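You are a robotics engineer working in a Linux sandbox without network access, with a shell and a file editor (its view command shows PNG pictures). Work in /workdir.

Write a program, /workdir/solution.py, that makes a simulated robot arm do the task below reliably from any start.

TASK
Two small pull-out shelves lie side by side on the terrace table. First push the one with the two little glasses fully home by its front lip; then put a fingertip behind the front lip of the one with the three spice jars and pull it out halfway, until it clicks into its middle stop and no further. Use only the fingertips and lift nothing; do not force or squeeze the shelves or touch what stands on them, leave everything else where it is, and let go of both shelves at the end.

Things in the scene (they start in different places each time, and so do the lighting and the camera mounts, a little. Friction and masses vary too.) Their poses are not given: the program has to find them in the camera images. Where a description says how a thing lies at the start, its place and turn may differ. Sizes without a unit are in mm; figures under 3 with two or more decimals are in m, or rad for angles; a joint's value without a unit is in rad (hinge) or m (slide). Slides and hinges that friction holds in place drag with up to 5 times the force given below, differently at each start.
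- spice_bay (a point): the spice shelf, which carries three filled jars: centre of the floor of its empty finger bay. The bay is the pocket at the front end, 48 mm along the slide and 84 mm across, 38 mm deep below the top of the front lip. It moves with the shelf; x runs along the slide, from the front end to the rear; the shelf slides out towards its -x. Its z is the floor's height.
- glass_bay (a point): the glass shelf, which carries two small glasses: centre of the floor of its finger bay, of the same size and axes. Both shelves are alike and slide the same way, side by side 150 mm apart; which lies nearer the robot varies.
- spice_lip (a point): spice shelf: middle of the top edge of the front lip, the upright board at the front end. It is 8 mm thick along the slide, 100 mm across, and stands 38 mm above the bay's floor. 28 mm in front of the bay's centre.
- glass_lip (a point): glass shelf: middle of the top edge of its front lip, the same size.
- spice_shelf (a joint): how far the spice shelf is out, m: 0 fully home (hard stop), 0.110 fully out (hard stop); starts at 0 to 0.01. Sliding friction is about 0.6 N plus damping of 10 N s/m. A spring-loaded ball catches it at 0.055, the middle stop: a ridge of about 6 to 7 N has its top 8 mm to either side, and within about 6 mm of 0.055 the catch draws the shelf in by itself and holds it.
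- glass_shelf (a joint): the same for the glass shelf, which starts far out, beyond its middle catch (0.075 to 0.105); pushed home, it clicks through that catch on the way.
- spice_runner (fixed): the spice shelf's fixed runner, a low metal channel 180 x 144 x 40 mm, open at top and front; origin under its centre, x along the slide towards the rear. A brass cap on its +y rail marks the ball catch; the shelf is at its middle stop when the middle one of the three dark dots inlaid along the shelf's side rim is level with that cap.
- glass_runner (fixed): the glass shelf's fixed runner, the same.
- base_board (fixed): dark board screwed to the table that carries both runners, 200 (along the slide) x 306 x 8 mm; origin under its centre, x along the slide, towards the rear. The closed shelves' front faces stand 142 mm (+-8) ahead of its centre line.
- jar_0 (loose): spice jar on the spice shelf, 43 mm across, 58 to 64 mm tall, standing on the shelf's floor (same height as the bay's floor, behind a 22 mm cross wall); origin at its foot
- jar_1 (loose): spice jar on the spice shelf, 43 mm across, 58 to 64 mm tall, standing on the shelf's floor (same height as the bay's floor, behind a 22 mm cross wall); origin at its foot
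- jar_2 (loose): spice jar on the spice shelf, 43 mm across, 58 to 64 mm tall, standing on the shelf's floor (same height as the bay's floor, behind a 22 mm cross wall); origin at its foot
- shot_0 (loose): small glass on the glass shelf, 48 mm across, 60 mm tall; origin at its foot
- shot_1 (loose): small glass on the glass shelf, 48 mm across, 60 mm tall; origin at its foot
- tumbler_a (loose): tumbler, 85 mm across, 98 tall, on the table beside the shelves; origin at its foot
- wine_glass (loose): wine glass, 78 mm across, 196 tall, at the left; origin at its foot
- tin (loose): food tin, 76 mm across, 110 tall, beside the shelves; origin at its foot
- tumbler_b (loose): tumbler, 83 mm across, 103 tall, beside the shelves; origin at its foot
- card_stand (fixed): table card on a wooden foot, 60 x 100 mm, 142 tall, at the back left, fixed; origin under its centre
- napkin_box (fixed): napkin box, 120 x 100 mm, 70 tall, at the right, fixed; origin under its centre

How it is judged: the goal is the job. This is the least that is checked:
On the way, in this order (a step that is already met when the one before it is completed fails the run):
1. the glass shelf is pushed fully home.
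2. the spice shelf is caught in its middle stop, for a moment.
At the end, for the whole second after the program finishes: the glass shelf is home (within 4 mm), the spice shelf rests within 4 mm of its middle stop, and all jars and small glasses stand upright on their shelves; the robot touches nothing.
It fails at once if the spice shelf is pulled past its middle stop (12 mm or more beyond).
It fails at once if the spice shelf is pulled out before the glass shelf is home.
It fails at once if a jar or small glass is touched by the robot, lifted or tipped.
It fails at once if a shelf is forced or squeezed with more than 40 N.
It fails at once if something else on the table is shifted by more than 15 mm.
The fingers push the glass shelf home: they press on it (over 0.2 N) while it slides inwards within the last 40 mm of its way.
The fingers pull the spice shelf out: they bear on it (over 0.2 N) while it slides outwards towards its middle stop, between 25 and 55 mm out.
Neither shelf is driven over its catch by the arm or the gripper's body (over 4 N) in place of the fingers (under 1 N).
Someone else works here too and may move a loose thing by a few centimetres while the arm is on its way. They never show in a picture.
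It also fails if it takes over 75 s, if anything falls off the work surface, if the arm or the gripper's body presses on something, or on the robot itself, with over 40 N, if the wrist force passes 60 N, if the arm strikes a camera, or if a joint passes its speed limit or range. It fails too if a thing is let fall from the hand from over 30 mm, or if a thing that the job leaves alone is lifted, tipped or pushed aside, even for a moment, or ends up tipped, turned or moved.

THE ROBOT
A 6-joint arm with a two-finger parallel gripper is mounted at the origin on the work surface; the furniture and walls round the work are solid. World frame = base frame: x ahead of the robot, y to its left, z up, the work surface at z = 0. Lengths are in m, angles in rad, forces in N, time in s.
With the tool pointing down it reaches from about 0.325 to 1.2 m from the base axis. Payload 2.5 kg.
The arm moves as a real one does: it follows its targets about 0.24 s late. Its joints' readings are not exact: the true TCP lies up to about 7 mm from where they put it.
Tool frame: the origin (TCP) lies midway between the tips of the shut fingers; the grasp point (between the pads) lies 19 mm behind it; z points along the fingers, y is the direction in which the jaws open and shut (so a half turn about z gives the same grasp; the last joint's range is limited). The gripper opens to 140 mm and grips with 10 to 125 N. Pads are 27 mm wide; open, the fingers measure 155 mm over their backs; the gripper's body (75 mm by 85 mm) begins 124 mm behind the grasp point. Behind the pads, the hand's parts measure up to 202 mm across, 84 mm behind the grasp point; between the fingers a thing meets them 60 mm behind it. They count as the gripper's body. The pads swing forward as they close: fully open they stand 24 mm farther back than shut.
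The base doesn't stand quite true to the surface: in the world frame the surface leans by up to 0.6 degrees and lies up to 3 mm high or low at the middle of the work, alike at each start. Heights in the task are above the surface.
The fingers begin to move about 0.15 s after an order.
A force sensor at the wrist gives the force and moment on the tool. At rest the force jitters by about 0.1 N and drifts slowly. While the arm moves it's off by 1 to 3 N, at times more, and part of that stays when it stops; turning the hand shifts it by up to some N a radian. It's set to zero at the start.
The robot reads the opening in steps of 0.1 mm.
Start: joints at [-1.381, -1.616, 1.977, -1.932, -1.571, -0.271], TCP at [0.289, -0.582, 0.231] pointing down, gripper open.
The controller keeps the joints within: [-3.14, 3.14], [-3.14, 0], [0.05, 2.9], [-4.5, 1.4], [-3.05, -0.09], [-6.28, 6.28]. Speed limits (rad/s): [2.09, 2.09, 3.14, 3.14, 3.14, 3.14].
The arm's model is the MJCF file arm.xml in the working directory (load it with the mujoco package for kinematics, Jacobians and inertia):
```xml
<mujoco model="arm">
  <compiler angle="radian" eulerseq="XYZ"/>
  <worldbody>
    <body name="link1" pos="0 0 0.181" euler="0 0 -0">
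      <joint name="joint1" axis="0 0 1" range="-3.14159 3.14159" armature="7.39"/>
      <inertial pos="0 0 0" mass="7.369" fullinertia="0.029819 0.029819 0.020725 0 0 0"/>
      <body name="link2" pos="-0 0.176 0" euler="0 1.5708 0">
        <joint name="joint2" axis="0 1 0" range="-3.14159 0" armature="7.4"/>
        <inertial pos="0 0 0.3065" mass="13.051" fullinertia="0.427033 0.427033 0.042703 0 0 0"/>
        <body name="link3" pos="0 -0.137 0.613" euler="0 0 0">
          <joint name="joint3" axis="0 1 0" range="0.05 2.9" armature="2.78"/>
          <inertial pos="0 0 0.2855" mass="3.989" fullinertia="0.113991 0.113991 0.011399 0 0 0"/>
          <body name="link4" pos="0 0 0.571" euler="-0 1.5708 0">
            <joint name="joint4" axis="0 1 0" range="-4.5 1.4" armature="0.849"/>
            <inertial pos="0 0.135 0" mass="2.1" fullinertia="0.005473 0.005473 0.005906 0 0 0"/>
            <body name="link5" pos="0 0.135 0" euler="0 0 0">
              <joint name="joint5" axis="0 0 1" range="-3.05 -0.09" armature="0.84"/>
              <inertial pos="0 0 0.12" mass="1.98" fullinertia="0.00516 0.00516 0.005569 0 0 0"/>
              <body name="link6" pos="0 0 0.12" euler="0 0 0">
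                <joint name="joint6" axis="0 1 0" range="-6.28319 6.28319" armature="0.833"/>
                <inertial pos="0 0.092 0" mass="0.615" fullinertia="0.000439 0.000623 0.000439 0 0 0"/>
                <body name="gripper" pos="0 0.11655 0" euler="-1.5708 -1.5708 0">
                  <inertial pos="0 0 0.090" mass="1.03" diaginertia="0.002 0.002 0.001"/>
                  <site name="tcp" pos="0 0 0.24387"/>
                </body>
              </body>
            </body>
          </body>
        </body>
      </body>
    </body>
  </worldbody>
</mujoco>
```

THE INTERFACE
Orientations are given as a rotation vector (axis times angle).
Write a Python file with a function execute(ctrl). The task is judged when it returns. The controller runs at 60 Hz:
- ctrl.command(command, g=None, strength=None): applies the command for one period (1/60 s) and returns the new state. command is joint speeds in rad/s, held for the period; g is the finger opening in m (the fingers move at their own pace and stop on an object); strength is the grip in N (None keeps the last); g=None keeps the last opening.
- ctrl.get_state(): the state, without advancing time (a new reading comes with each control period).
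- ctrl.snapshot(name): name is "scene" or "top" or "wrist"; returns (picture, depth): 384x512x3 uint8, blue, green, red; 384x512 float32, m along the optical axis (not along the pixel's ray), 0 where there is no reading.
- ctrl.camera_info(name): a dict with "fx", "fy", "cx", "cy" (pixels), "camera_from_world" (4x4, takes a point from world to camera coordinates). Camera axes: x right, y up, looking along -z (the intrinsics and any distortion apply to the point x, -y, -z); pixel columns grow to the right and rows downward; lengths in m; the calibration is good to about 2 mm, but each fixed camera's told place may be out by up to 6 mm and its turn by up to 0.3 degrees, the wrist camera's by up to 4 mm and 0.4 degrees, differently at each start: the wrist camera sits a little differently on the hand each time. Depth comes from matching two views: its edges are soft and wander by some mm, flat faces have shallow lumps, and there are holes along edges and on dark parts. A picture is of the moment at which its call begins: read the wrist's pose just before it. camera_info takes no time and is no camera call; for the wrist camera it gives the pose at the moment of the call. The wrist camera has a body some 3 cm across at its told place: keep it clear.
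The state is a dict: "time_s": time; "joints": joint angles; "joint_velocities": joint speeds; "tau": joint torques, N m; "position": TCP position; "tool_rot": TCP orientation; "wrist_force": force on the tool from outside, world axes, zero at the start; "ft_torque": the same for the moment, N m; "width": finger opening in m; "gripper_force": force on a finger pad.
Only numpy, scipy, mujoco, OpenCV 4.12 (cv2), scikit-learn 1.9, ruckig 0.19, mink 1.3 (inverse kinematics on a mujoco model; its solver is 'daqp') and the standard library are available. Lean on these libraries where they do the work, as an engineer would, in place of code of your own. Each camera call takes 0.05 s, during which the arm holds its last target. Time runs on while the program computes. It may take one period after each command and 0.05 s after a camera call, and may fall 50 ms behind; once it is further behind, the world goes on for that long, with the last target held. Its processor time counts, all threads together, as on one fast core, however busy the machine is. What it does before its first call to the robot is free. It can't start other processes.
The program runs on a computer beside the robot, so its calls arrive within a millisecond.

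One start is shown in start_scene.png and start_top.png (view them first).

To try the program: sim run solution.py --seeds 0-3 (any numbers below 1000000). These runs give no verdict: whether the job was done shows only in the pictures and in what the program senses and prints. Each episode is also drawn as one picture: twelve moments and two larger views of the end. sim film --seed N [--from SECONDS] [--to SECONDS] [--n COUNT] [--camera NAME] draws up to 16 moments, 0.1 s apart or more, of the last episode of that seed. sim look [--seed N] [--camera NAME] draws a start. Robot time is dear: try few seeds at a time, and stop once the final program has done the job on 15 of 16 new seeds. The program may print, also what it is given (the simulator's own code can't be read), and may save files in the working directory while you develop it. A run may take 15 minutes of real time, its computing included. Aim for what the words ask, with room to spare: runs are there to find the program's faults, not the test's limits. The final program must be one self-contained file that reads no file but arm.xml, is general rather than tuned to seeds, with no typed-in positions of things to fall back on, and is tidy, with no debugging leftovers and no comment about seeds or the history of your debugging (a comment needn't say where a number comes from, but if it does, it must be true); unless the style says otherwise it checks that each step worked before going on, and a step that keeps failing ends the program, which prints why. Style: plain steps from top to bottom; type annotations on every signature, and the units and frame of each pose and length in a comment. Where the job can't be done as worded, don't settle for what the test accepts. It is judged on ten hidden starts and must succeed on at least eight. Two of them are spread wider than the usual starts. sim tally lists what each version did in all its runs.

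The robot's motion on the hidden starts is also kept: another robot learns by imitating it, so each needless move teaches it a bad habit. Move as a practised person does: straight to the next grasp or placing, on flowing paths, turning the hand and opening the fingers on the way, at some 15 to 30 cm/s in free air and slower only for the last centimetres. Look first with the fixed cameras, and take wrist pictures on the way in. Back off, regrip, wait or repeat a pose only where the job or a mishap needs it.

View /workdir/start_scene.png

View /workdir/start_top.png

```bash
cd /workdir; ls -la; cat arm.xml; sim --help; sim run --help; sim look --help; sim film --help; nproc
```

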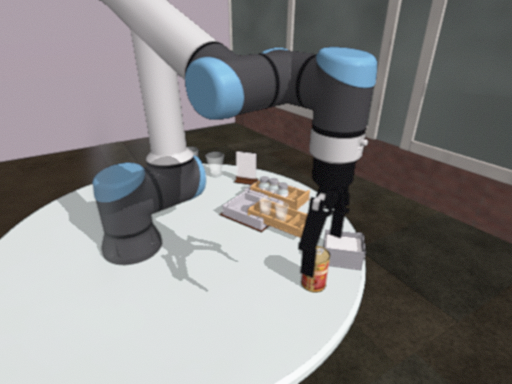

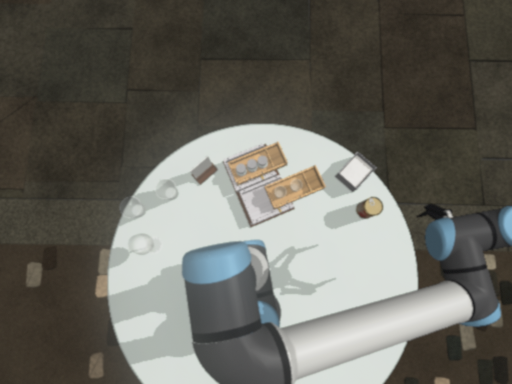

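```text
total 488
drwxr-xr-x  3 agent agent   4096 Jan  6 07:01 .
drwxr-xr-x 23 root  root    4096 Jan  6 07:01 ..
-rw-r--r--  1 agent agent   1916 Jan  1  1970 arm.xml
drwxr-xr-x  2 agent agent   4096 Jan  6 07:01 pics
-rw-r--r--  1 agent agent 272489 Jan  1  1970 start_scene.png
-rw-r--r--  1 agent agent 207449 Jan  1  1970 start_top.png
<mujoco model="arm">
  <compiler angle="radian" eulerseq="XYZ"/>
  <worldbody>
    <body name="link1" pos="0 0 0.181" euler="0 0 -0">
      <joint name="joint1" axis="0 0 1" range="-3.14159 3.14159" armature="7.39"/>
      <inertial pos="0 0 0" mass="7.369" fullinertia="0.029819 0.029819 0.020725 0 0 0"/>
      <body name="link2" pos="-0 0.176 0" euler="0 1.5708 0">
        <joint name="joint2" axis="0 1 0" range="-3.14159 0" armature="7.4"/>
        <inertial pos="0 0 0.3065" mass="13.051" fullinertia="0.427033 0.427033 0.042703 0 0 0"/>
        <body name="link3" pos="0 -0.137 0.613" euler="0 0 0">
          <joint name="joint3" axis="0 1 0" range="0.05 2.9" armature="2.78"/>
          <inertial pos="0 0 0.2855" mass="3.989" fullinertia="0.113991 0.113991 0.011399 0 0 0"/>
          <body name="link4" pos="0 0 0.571" euler="-0 1.5708 0">
            <joint name="joint4" axis="0 1 0" range="-4.5 1.4" armature="0.849"/>
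            <inertial pos="0 0.135 0" mass="2.1" fullinertia="0.005473 0.005473 0.005906 0 0 0"/>
            <body name="link5" pos="0 0.135 0" euler="0 0 0">
              <joint name="joint5" axis="0 0 1" range="-3.05 -0.09" armature="0.84"/>
              <inertial pos="0 0 0.12" mass="1.98" fullinertia="0.00516 0.00516 0.005569 0 0 0"/>
              <body name="link6" pos="0 0 0.12" euler="0 0 0">
                <joint name="joint6" axis="0 1 0" range="-6.28319 6.28319" armature="0.833"/>
                <inertial pos="0 0.092 0" mass="0.615" fullinertia="0.000439 0.000623 0.000439 0 0 0"/>
                <body name="gripper" pos="0 0.11655 0" euler="-1.5708 -1.5708 0">
                  <inertial pos="0 0 0.090" mass="1.03" diaginertia="0.002 0.002 0.001"/>
                  <site name="tcp" pos="0 0 0.24387"/>
                </body>
              </body>
            </body>
          </body>
        </body>
      </body>
    </body>
  </worldbody>
</mujoco>usage: sim [-h] {run,look,film,tally} ...

positional arguments:
  {run,look,film,tally}

options:
  -h, --help            show this help message and exit
usage: sim run [-h] [--seeds SEEDS] [--film] program

positional arguments:
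  program

options:
  -h, --help     show this help message and exit
  --seeds SEEDS
  --film
usage: sim look [-h] [--seed SEED] [--camera CAMERA]

options:
  -h, --help       show this help message and exit
  --seed SEED
  --camera CAMERA
usage: sim film [-h] [--seed SEED] [--from START] [--to STOP] [--n N]
                [--camera CAMERA]

options:
  -h, --help       show this help message and exit
  --seed SEED
  --from START
  --to STOP
  --n N
  --camera CAMERA
4
```

```bash
cd /workdir; mkdir -p data; cat > grab.py <<'E'
import numpy as np, pickle, os, glob
def execute(ctrl):
    d={}
    d['state']=ctrl.get_state()
    for n in ['top','scene','wrist']:
        d[n]=(ctrl.camera_info(n),)+tuple(ctrl.snapshot(n))
    k=len(glob.glob('data/s_*.pkl'))
    pickle.dump(d,open(f'data/s_{os.getpid()}_{int(abs(d["top"][0]["camera_from_world"][0][3])*1e6)}.pkl','wb'))
    print(os.getpid(), int(abs(d["top"][0]["camera_from_world"][0][3])*1e6))
    if k==0:
        np.set_printoptions(precision=4,suppress=True)
        print(d['state'])
        for n in ['top','scene','wrist']: print(n,d[n][0])
E
time sim run grab.py --seeds 0-5; ls data pics; sim tally
```

```text
seed 0: ran (1.45 s)
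  peaks (forces smoothed over 0.04 s; joint_speed as a share of its limit): {'wrist_N': 0.04, 'joint_speed': 0.0}
  printed:
    912 10978
    {'time_s': 0.0, 'joints': array([-1.381 , -1.6163,  1.9774, -1.9319, -1.5708, -0.271 ]), 'joint_velocities': array([ 0.0011, -0.0012, -0.004 , -0.0005, -0.0041,  0.0003]), 'tau': array([  0.4012, -40.2554, -44.6501,  -4.2539,   0.0382,   0.0028]), 'position': array([ 0.289 , -0.5822,  0.2312]), 'tool_rot': array([-2.67  ,  1.6554,  0.    ]), 'wrist_force': array([0., 0., 0.]), 'ft_torque': array([-0.0001, -0.0008,  0.0005]), 'gripper_force': 0.0, 'width': 0.13996799999999998}
    top {'fx': 337.5118644382366, 'fy': 337.5118644382366, 'cx': 258.0681158501615, 'cy': 193.75925714202253, 'camera_from_world': array([[ 0.0026, -1.    ,  0.0053,  0.011 ],
           [ 0.9823,  0.0035,  0.1872, -0.4835],
           [-0.1872,  0.0047,  0.9823, -1.2912],
           [ 0.    ,  0.    ,  0.    ,  1.    ]])}
    scene {'fx': 338.4840719406601, 'fy': 338.4840719406601, 'cx': 257.2037500709842, 'cy': 195.52794047802556, 'camera_from_world': array([[ 0.8688, -0.494 , -0.0348, -0.4   ],
           [ 0.2633,  0.4013,  0.8773, -0.1734],
           [-0.4194, -0.7713,  0.4787, -1.1361],
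           [ 0.    ,  0.    ,  0.    ,  1.    ]])}
    wrist {'fx': 320.4631417343266, 'fy': 320.4631417343266, 'cx': 252.8910003930109, 'cy': 188.53273927764977, 'camera_from_world': array([[-0.8959, -0.4443,  0.0007, -0.0222],
           [ 0.4307, -0.8689, -0.244 , -0.5983],
           [ 0.109 , -0.2183,  0.9698, -0.6194],
           [ 0.    ,  0.    ,  0.    ,  1.    ]])}
seed 1: ran (1.45 s)
  peaks (forces smoothed over 0.04 s; joint_speed as a share of its limit): {'wrist_N': 0.04, 'joint_speed': 0.0}
  printed:
    910 3705
seed 2: ran (1.45 s)
  peaks (forces smoothed over 0.04 s; joint_speed as a share of its limit): {'wrist_N': 0.04, 'joint_speed': 0.0}
  printed:
    914 14268
seed 3: ran (1.45 s)
  peaks (forces smoothed over 0.04 s; joint_speed as a share of its limit): {'wrist_N': 0.04, 'joint_speed': 0.0}
  printed:
    916 5898
seed 4: ran (1.45 s)
  peaks (forces smoothed over 0.04 s; joint_speed as a share of its limit): {'wrist_N': 0.04, 'joint_speed': 0.0}
  printed:
    946 26876
seed 5: ran (1.45 s)
  peaks (forces smoothed over 0.04 s; joint_speed as a share of its limit): {'wrist_N': 0.04, 'joint_speed': 0.0}
  printed:
    949 14688
6 run
data:
s_910_3705.pkl
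s_912_10978.pkl
s_914_14268.pkl
s_916_5898.pkl
s_946_26876.pkl
s_949_14688.pkl

pics:
version 1, grab.py: 6 runs, on seeds 0-5; peak wrist force 0 N, highest fall 0 mm, largest shift of a thing to be left alone 0 mm
The program as it stands hasn't run.

real	0m14.585s
user	0m0.035s
sys	0m0.000s
```

```bash
cd /workdir/data; mv s_912* 0.pkl; mv s_910* 1.pkl; mv s_914* 2.pkl; mv s_916* 3.pkl; mv s_946* 4.pkl; mv s_949* 5.pkl; cd ..
cat > viz.py <<'E'
import numpy as np,pickle,cv2
def cloud(info,depth):
    v,u=np.indices(depth.shape)
    p=np.stack([(u-info['cx'])/info['fx']*depth,-(v-info['cy'])/info['fy']*depth,-depth],-1)
    T=np.linalg.inv(info['camera_from_world'])
    return p@T[:3,:3].T+T[:3,3]
if __name__=='__main__':
  rows=[];hs=[]
  for s in range(6):
    d=pickle.load(open(f'data/{s}.pkl','rb'))
    info,img,dep=d['top']
    P=cloud(info,dep)
    h=cv2.applyColorMap(np.clip((P[...,2]+.01)/.11*255,0,255).astype(np.uint8),cv2.COLORMAP_TURBO); h[dep==0]=0
    c=lambda a:cv2.resize(a[115:265,180:380],None,fx=3,fy=3,interpolation=cv2.INTER_CUBIC)
    rows.append(c(img));hs.append(c(h))
    print(np.linalg.inv(d['wrist'][0]['camera_from_world'])[:3,3], np.linalg.inv(d['scene'][0]['camera_from_world'])[:3,3],np.linalg.inv(d['top'][0]['camera_from_world'])[:3,3])
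  cv2.imwrite('a.png',np.vstack([np.hstack(rows[:3]),np.hstack(rows[3:])]))
  cv2.imwrite('b.png',np.vstack([np.hstack(hs[:3]),np.hstack(hs[3:])]))
  cv2.imwrite('c.png',np.hstack([d['wrist'][1],d['scene'][1]]))
E
python viz.py
```

View /workdir/a.png

View /workdir/b.png

View /workdir/c.png

```text
[ 0.3052536  -0.66489903  0.45471811] [-0.08332007 -1.00425915  0.68211081] [0.23323036 0.01874682 1.35878744]
[ 0.30525494 -0.66489851  0.45472229] [-0.06712679 -0.98586693  0.6845878 ] [0.2329681  0.00804342 1.35433645]
[ 0.30525139 -0.66489354  0.4547283 ] [-0.08791081 -1.00453442  0.69074368] [2.19489366e-01 6.01825663e-04 1.38334409e+00]
[ 0.30525282 -0.66489753  0.4547205 ] [-0.07832159 -0.99284623  0.69489172] [2.34695318e-01 1.60943296e-04 1.37813103e+00]
[ 0.30525675 -0.66489989  0.45472239] [-0.071735   -0.98200383  0.70627226] [0.2351288  0.00624037 1.3509206 ]
[ 0.30525037 -0.66489378  0.4547255 ] [-0.076407   -0.97659593  0.68323895] [0.20980743 0.00651125 1.38114745]
```

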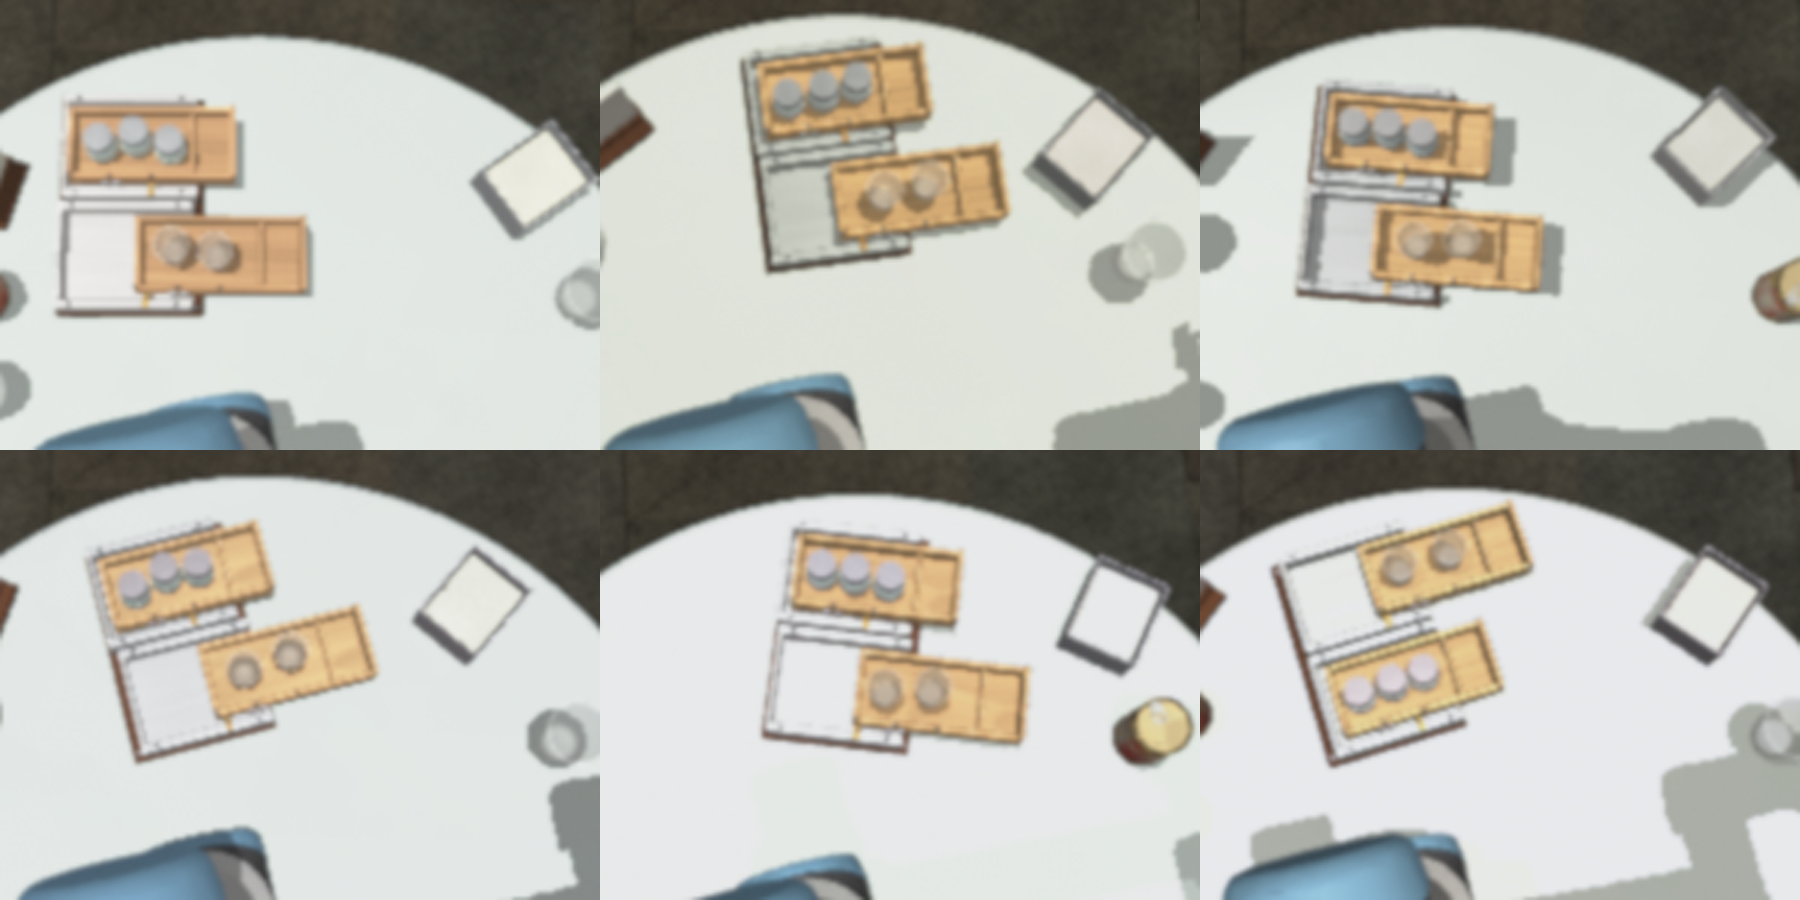

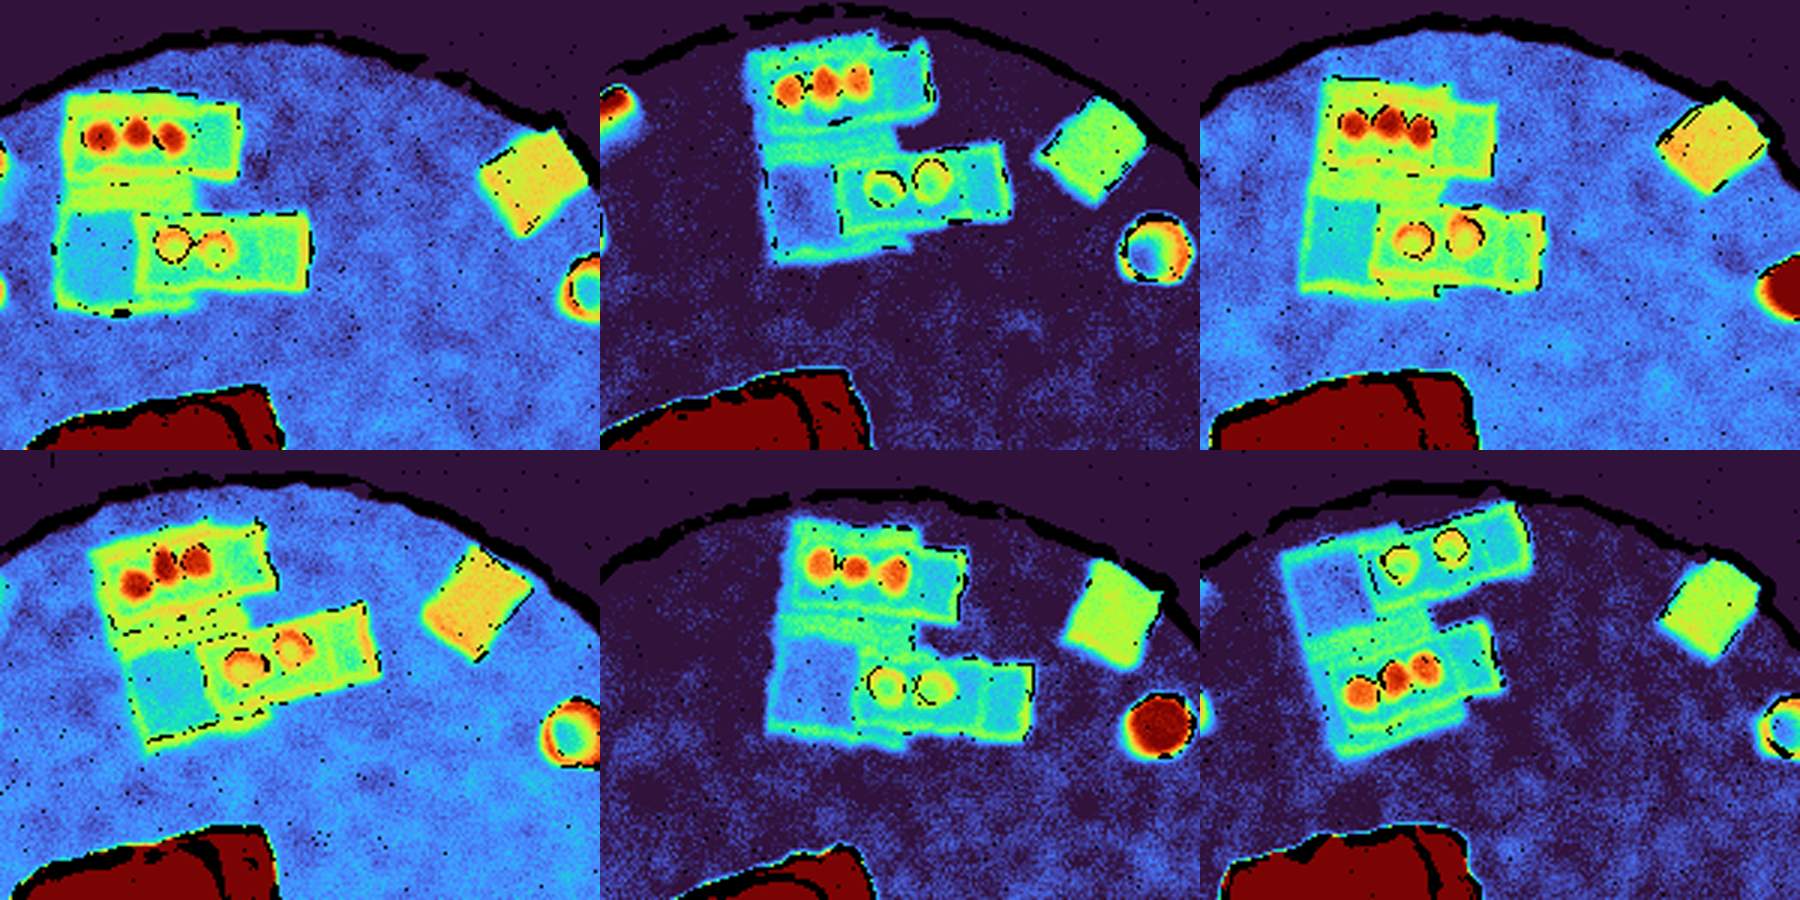

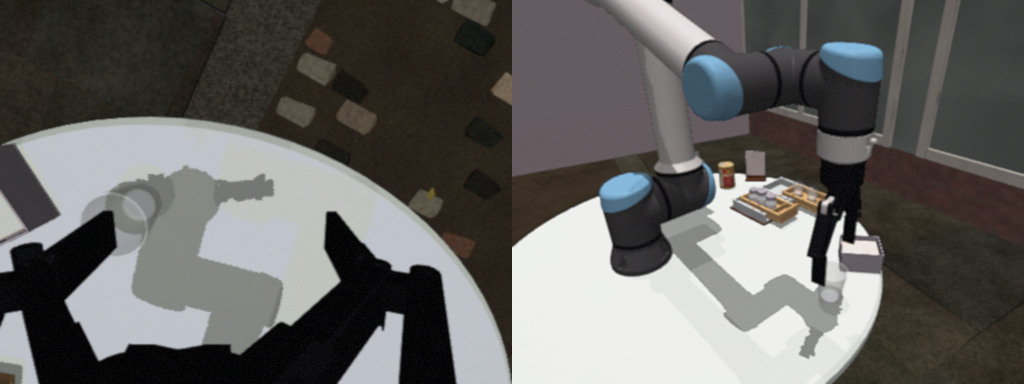

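```bash
cd /workdir; cat > t1.py <<'E'
import numpy as np,pickle,cv2
from viz import cloud
np.set_printoptions(precision=4,suppress=True)
out=[]
for s in range(6):
    d=pickle.load(open(f'data/{s}.pkl','rb'))
    info,img,dep=d['top']
    P=cloud(info,dep)
    hsv=cv2.cvtColor(img,cv2.COLOR_BGR2HSV)
    tab=(dep>0)&(abs(P[...,2])<.025)&(hsv[...,2]>120)&(hsv[...,1]<40)
    A=np.c_[P[tab][:,:2],np.ones(tab.sum())]; c=np.linalg.lstsq(A,P[tab][:,2],rcond=None)[0]
    H=P[...,2]-P[...,:2]@c[:2]-c[2]
    m=(hsv[...,0]>=8)&(hsv[...,0]<=25)&(hsv[...,1]>70)&(hsv[...,2]>90)&(H>-.02)&(H<.12)|False
    m2=(hsv[...,0]>=8)&(hsv[...,0]<=25)&(hsv[...,1]>70)&(hsv[...,2]>90)
    print(s,c,np.median(hsv[m],0),np.percentile(hsv[m],[5,95],axis=0).ravel(),np.percentile(H[m&(dep>0)],[5,25,50,75,95]))
    n,l,st,_=cv2.connectedComponentsWithStats(m2.astype(np.uint8))
    for i in range(1,n):
        if st[i,4]>200:
            k=(l==i)&(dep>0)
            print('  ',st[i],cv2.minAreaRect(P[k][:,:2].astype(np.float32)))
    out.append(cv2.resize((m2*255).astype(np.uint8)[115:265,180:380],None,fx=3,fy=3,interpolation=0))
cv2.imwrite('a.png',np.vstack([np.hstack(out[:3]),np.hstack(out[3:])]))
E
python t1.py; time sim look --seed 10 --camera top; ls pics
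```

View /workdir/a.png

```text
0 [-0.0078 -0.0016  0.0067] [ 15. 104. 203.] [ 14.  76. 135.  22. 106. 223.] [0.0253 0.0317 0.0392 0.0478 0.104 ]
   [203 150  56  30 995] ((0.6033603549003601, 0.12340431660413742), (0.12264332175254822, 0.22337831556797028), 3.003774881362915)
   [ 225  183   57   34 1222] ((0.4675752520561218, 0.03310012072324753), (0.13391155004501343, 0.22485405206680298), 3.9231653213500977)
   [159 202  24  20 289] ((0.41143691539764404, 0.3528658449649811), (0.07363441586494446, 0.06903168559074402), 38.88091278076172)
1 [-0.0049  0.0007 -0.0074] [ 17. 112. 190.] [ 17.   79.  115.4  21.  117.  219. ] [0.0245 0.0319 0.0399 0.0478 0.1038]
   [ 232  130   59   32 1057] ((0.6491090655326843, -0.020538300275802612), (0.12556272745132446, 0.2295452505350113), 8.184207916259766)
   [ 257  163   59   35 1368] ((0.5079637169837952, -0.11923155188560486), (0.12106035649776459, 0.22901464998722076), 6.680176734924316)
   [133 206  26  20 321] ((0.3703060448169708, 0.4306615889072418), (0.08147387206554413, 0.0668492466211319), 75.09362030029297)
   [ 91 279  12  24 232] ((-0.019005175679922104, 1.0524946451187134), (0.14823943376541138, 0.15419907867908478), 88.12841796875)
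   [ 88 359  15  25 301] ((-0.5284168720245361, 1.0708694458007812), (0.14851319789886475, 0.10027793794870377), 4.745505332946777)
   [437 370  17  14 212] ((-0.6092785596847534, -1.2107805013656616), (0.11693551391363144, 0.08572714030742645), 84.20643615722656)
2 [-0.0062 -0.0005  0.0086] [ 17. 108. 197.] [ 16.  78. 136.  21. 112. 225.] [0.0267 0.0332 0.0402 0.0485 0.1046]
   [ 221  146   57   31 1005] ((0.6030994057655334, 0.03393080085515976), (0.22883646190166473, 0.1276875138282776), 85.64307403564453)
   [ 237  183   57   30 1285] ((0.4499375820159912, -0.027658924460411072), (0.2269534170627594, 0.12056402117013931), 86.47195434570312)
   [368 202  23  19 274] ((0.37965449690818787, -0.4694039821624756), (0.06422065943479538, 0.08397544920444489), 12.415302276611328)
   [ 98 284  12  23 241] ((-0.006899528205394745, 1.0672146081924438), (0.151206836104393, 0.1001732274889946), 6.915314674377441)
3 [-0.0089 -0.0055  0.0113] [ 17.  96. 216.] [ 10.  75. 109.  21. 103. 233.] [0.017  0.0321 0.039  0.0472 0.1005]
   [213 139  58  36 966] ((0.6141558289527893, 0.06380224972963333), (0.12182264029979706, 0.22204792499542236), 15.197511672973633)
   [ 246  167   59   41 1142] ((0.494996041059494, -0.07121492922306061), (0.11717372387647629, 0.22215469181537628), 16.17767906188965)
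   [156 192  19  18 218] ((0.4343109726905823, 0.3592284619808197), (0.07919648289680481, 0.06315245479345322), 65.1260757446289)
4 [-0.0066 -0.0021 -0.0039] [ 17. 102. 212.] [ 11.  75. 113.  21. 109. 229.] [0.0211 0.0304 0.0374 0.0457 0.1014]
   [244 143  57  35 997] ((0.6322097778320312, -0.07577205449342728), (0.2231927216053009, 0.13981835544109344), 78.18595123291016)
   [ 265  181   58   31 1256] ((0.4691459536552429, -0.14893612265586853), (0.22485469281673431, 0.11811548471450806), 84.43602752685547)
   [354 199  23  20 249] ((0.39633408188819885, -0.41754940152168274), (0.06232522800564766, 0.07137460261583328), 18.88593101501465)
5 [-0.0065 -0.0023 -0.0038] [ 19.  97. 212.] [ 11.  77. 109.  23. 108. 230.] [0.011  0.0304 0.0374 0.0454 0.1008]
   [ 233  133   57   40 1127] ((0.6606230139732361, -0.022800832986831665), (0.1184161975979805, 0.22585532069206238), 19.951780319213867)
   [222 172  59  38 975] ((0.4860483705997467, 0.024056561291217804), (0.11590596288442612, 0.22463016211986542), 14.679547309875488)
   [160 190  21  20 228] ((0.45835500955581665, 0.343986839056015), (0.07013266533613205, 0.062439821660518646), 50.94866180419922)
picture: /workdir/pics/look_1.png
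look_1.png

real	0m2.992s
user	0m0.012s
sys	0m0.019s
```

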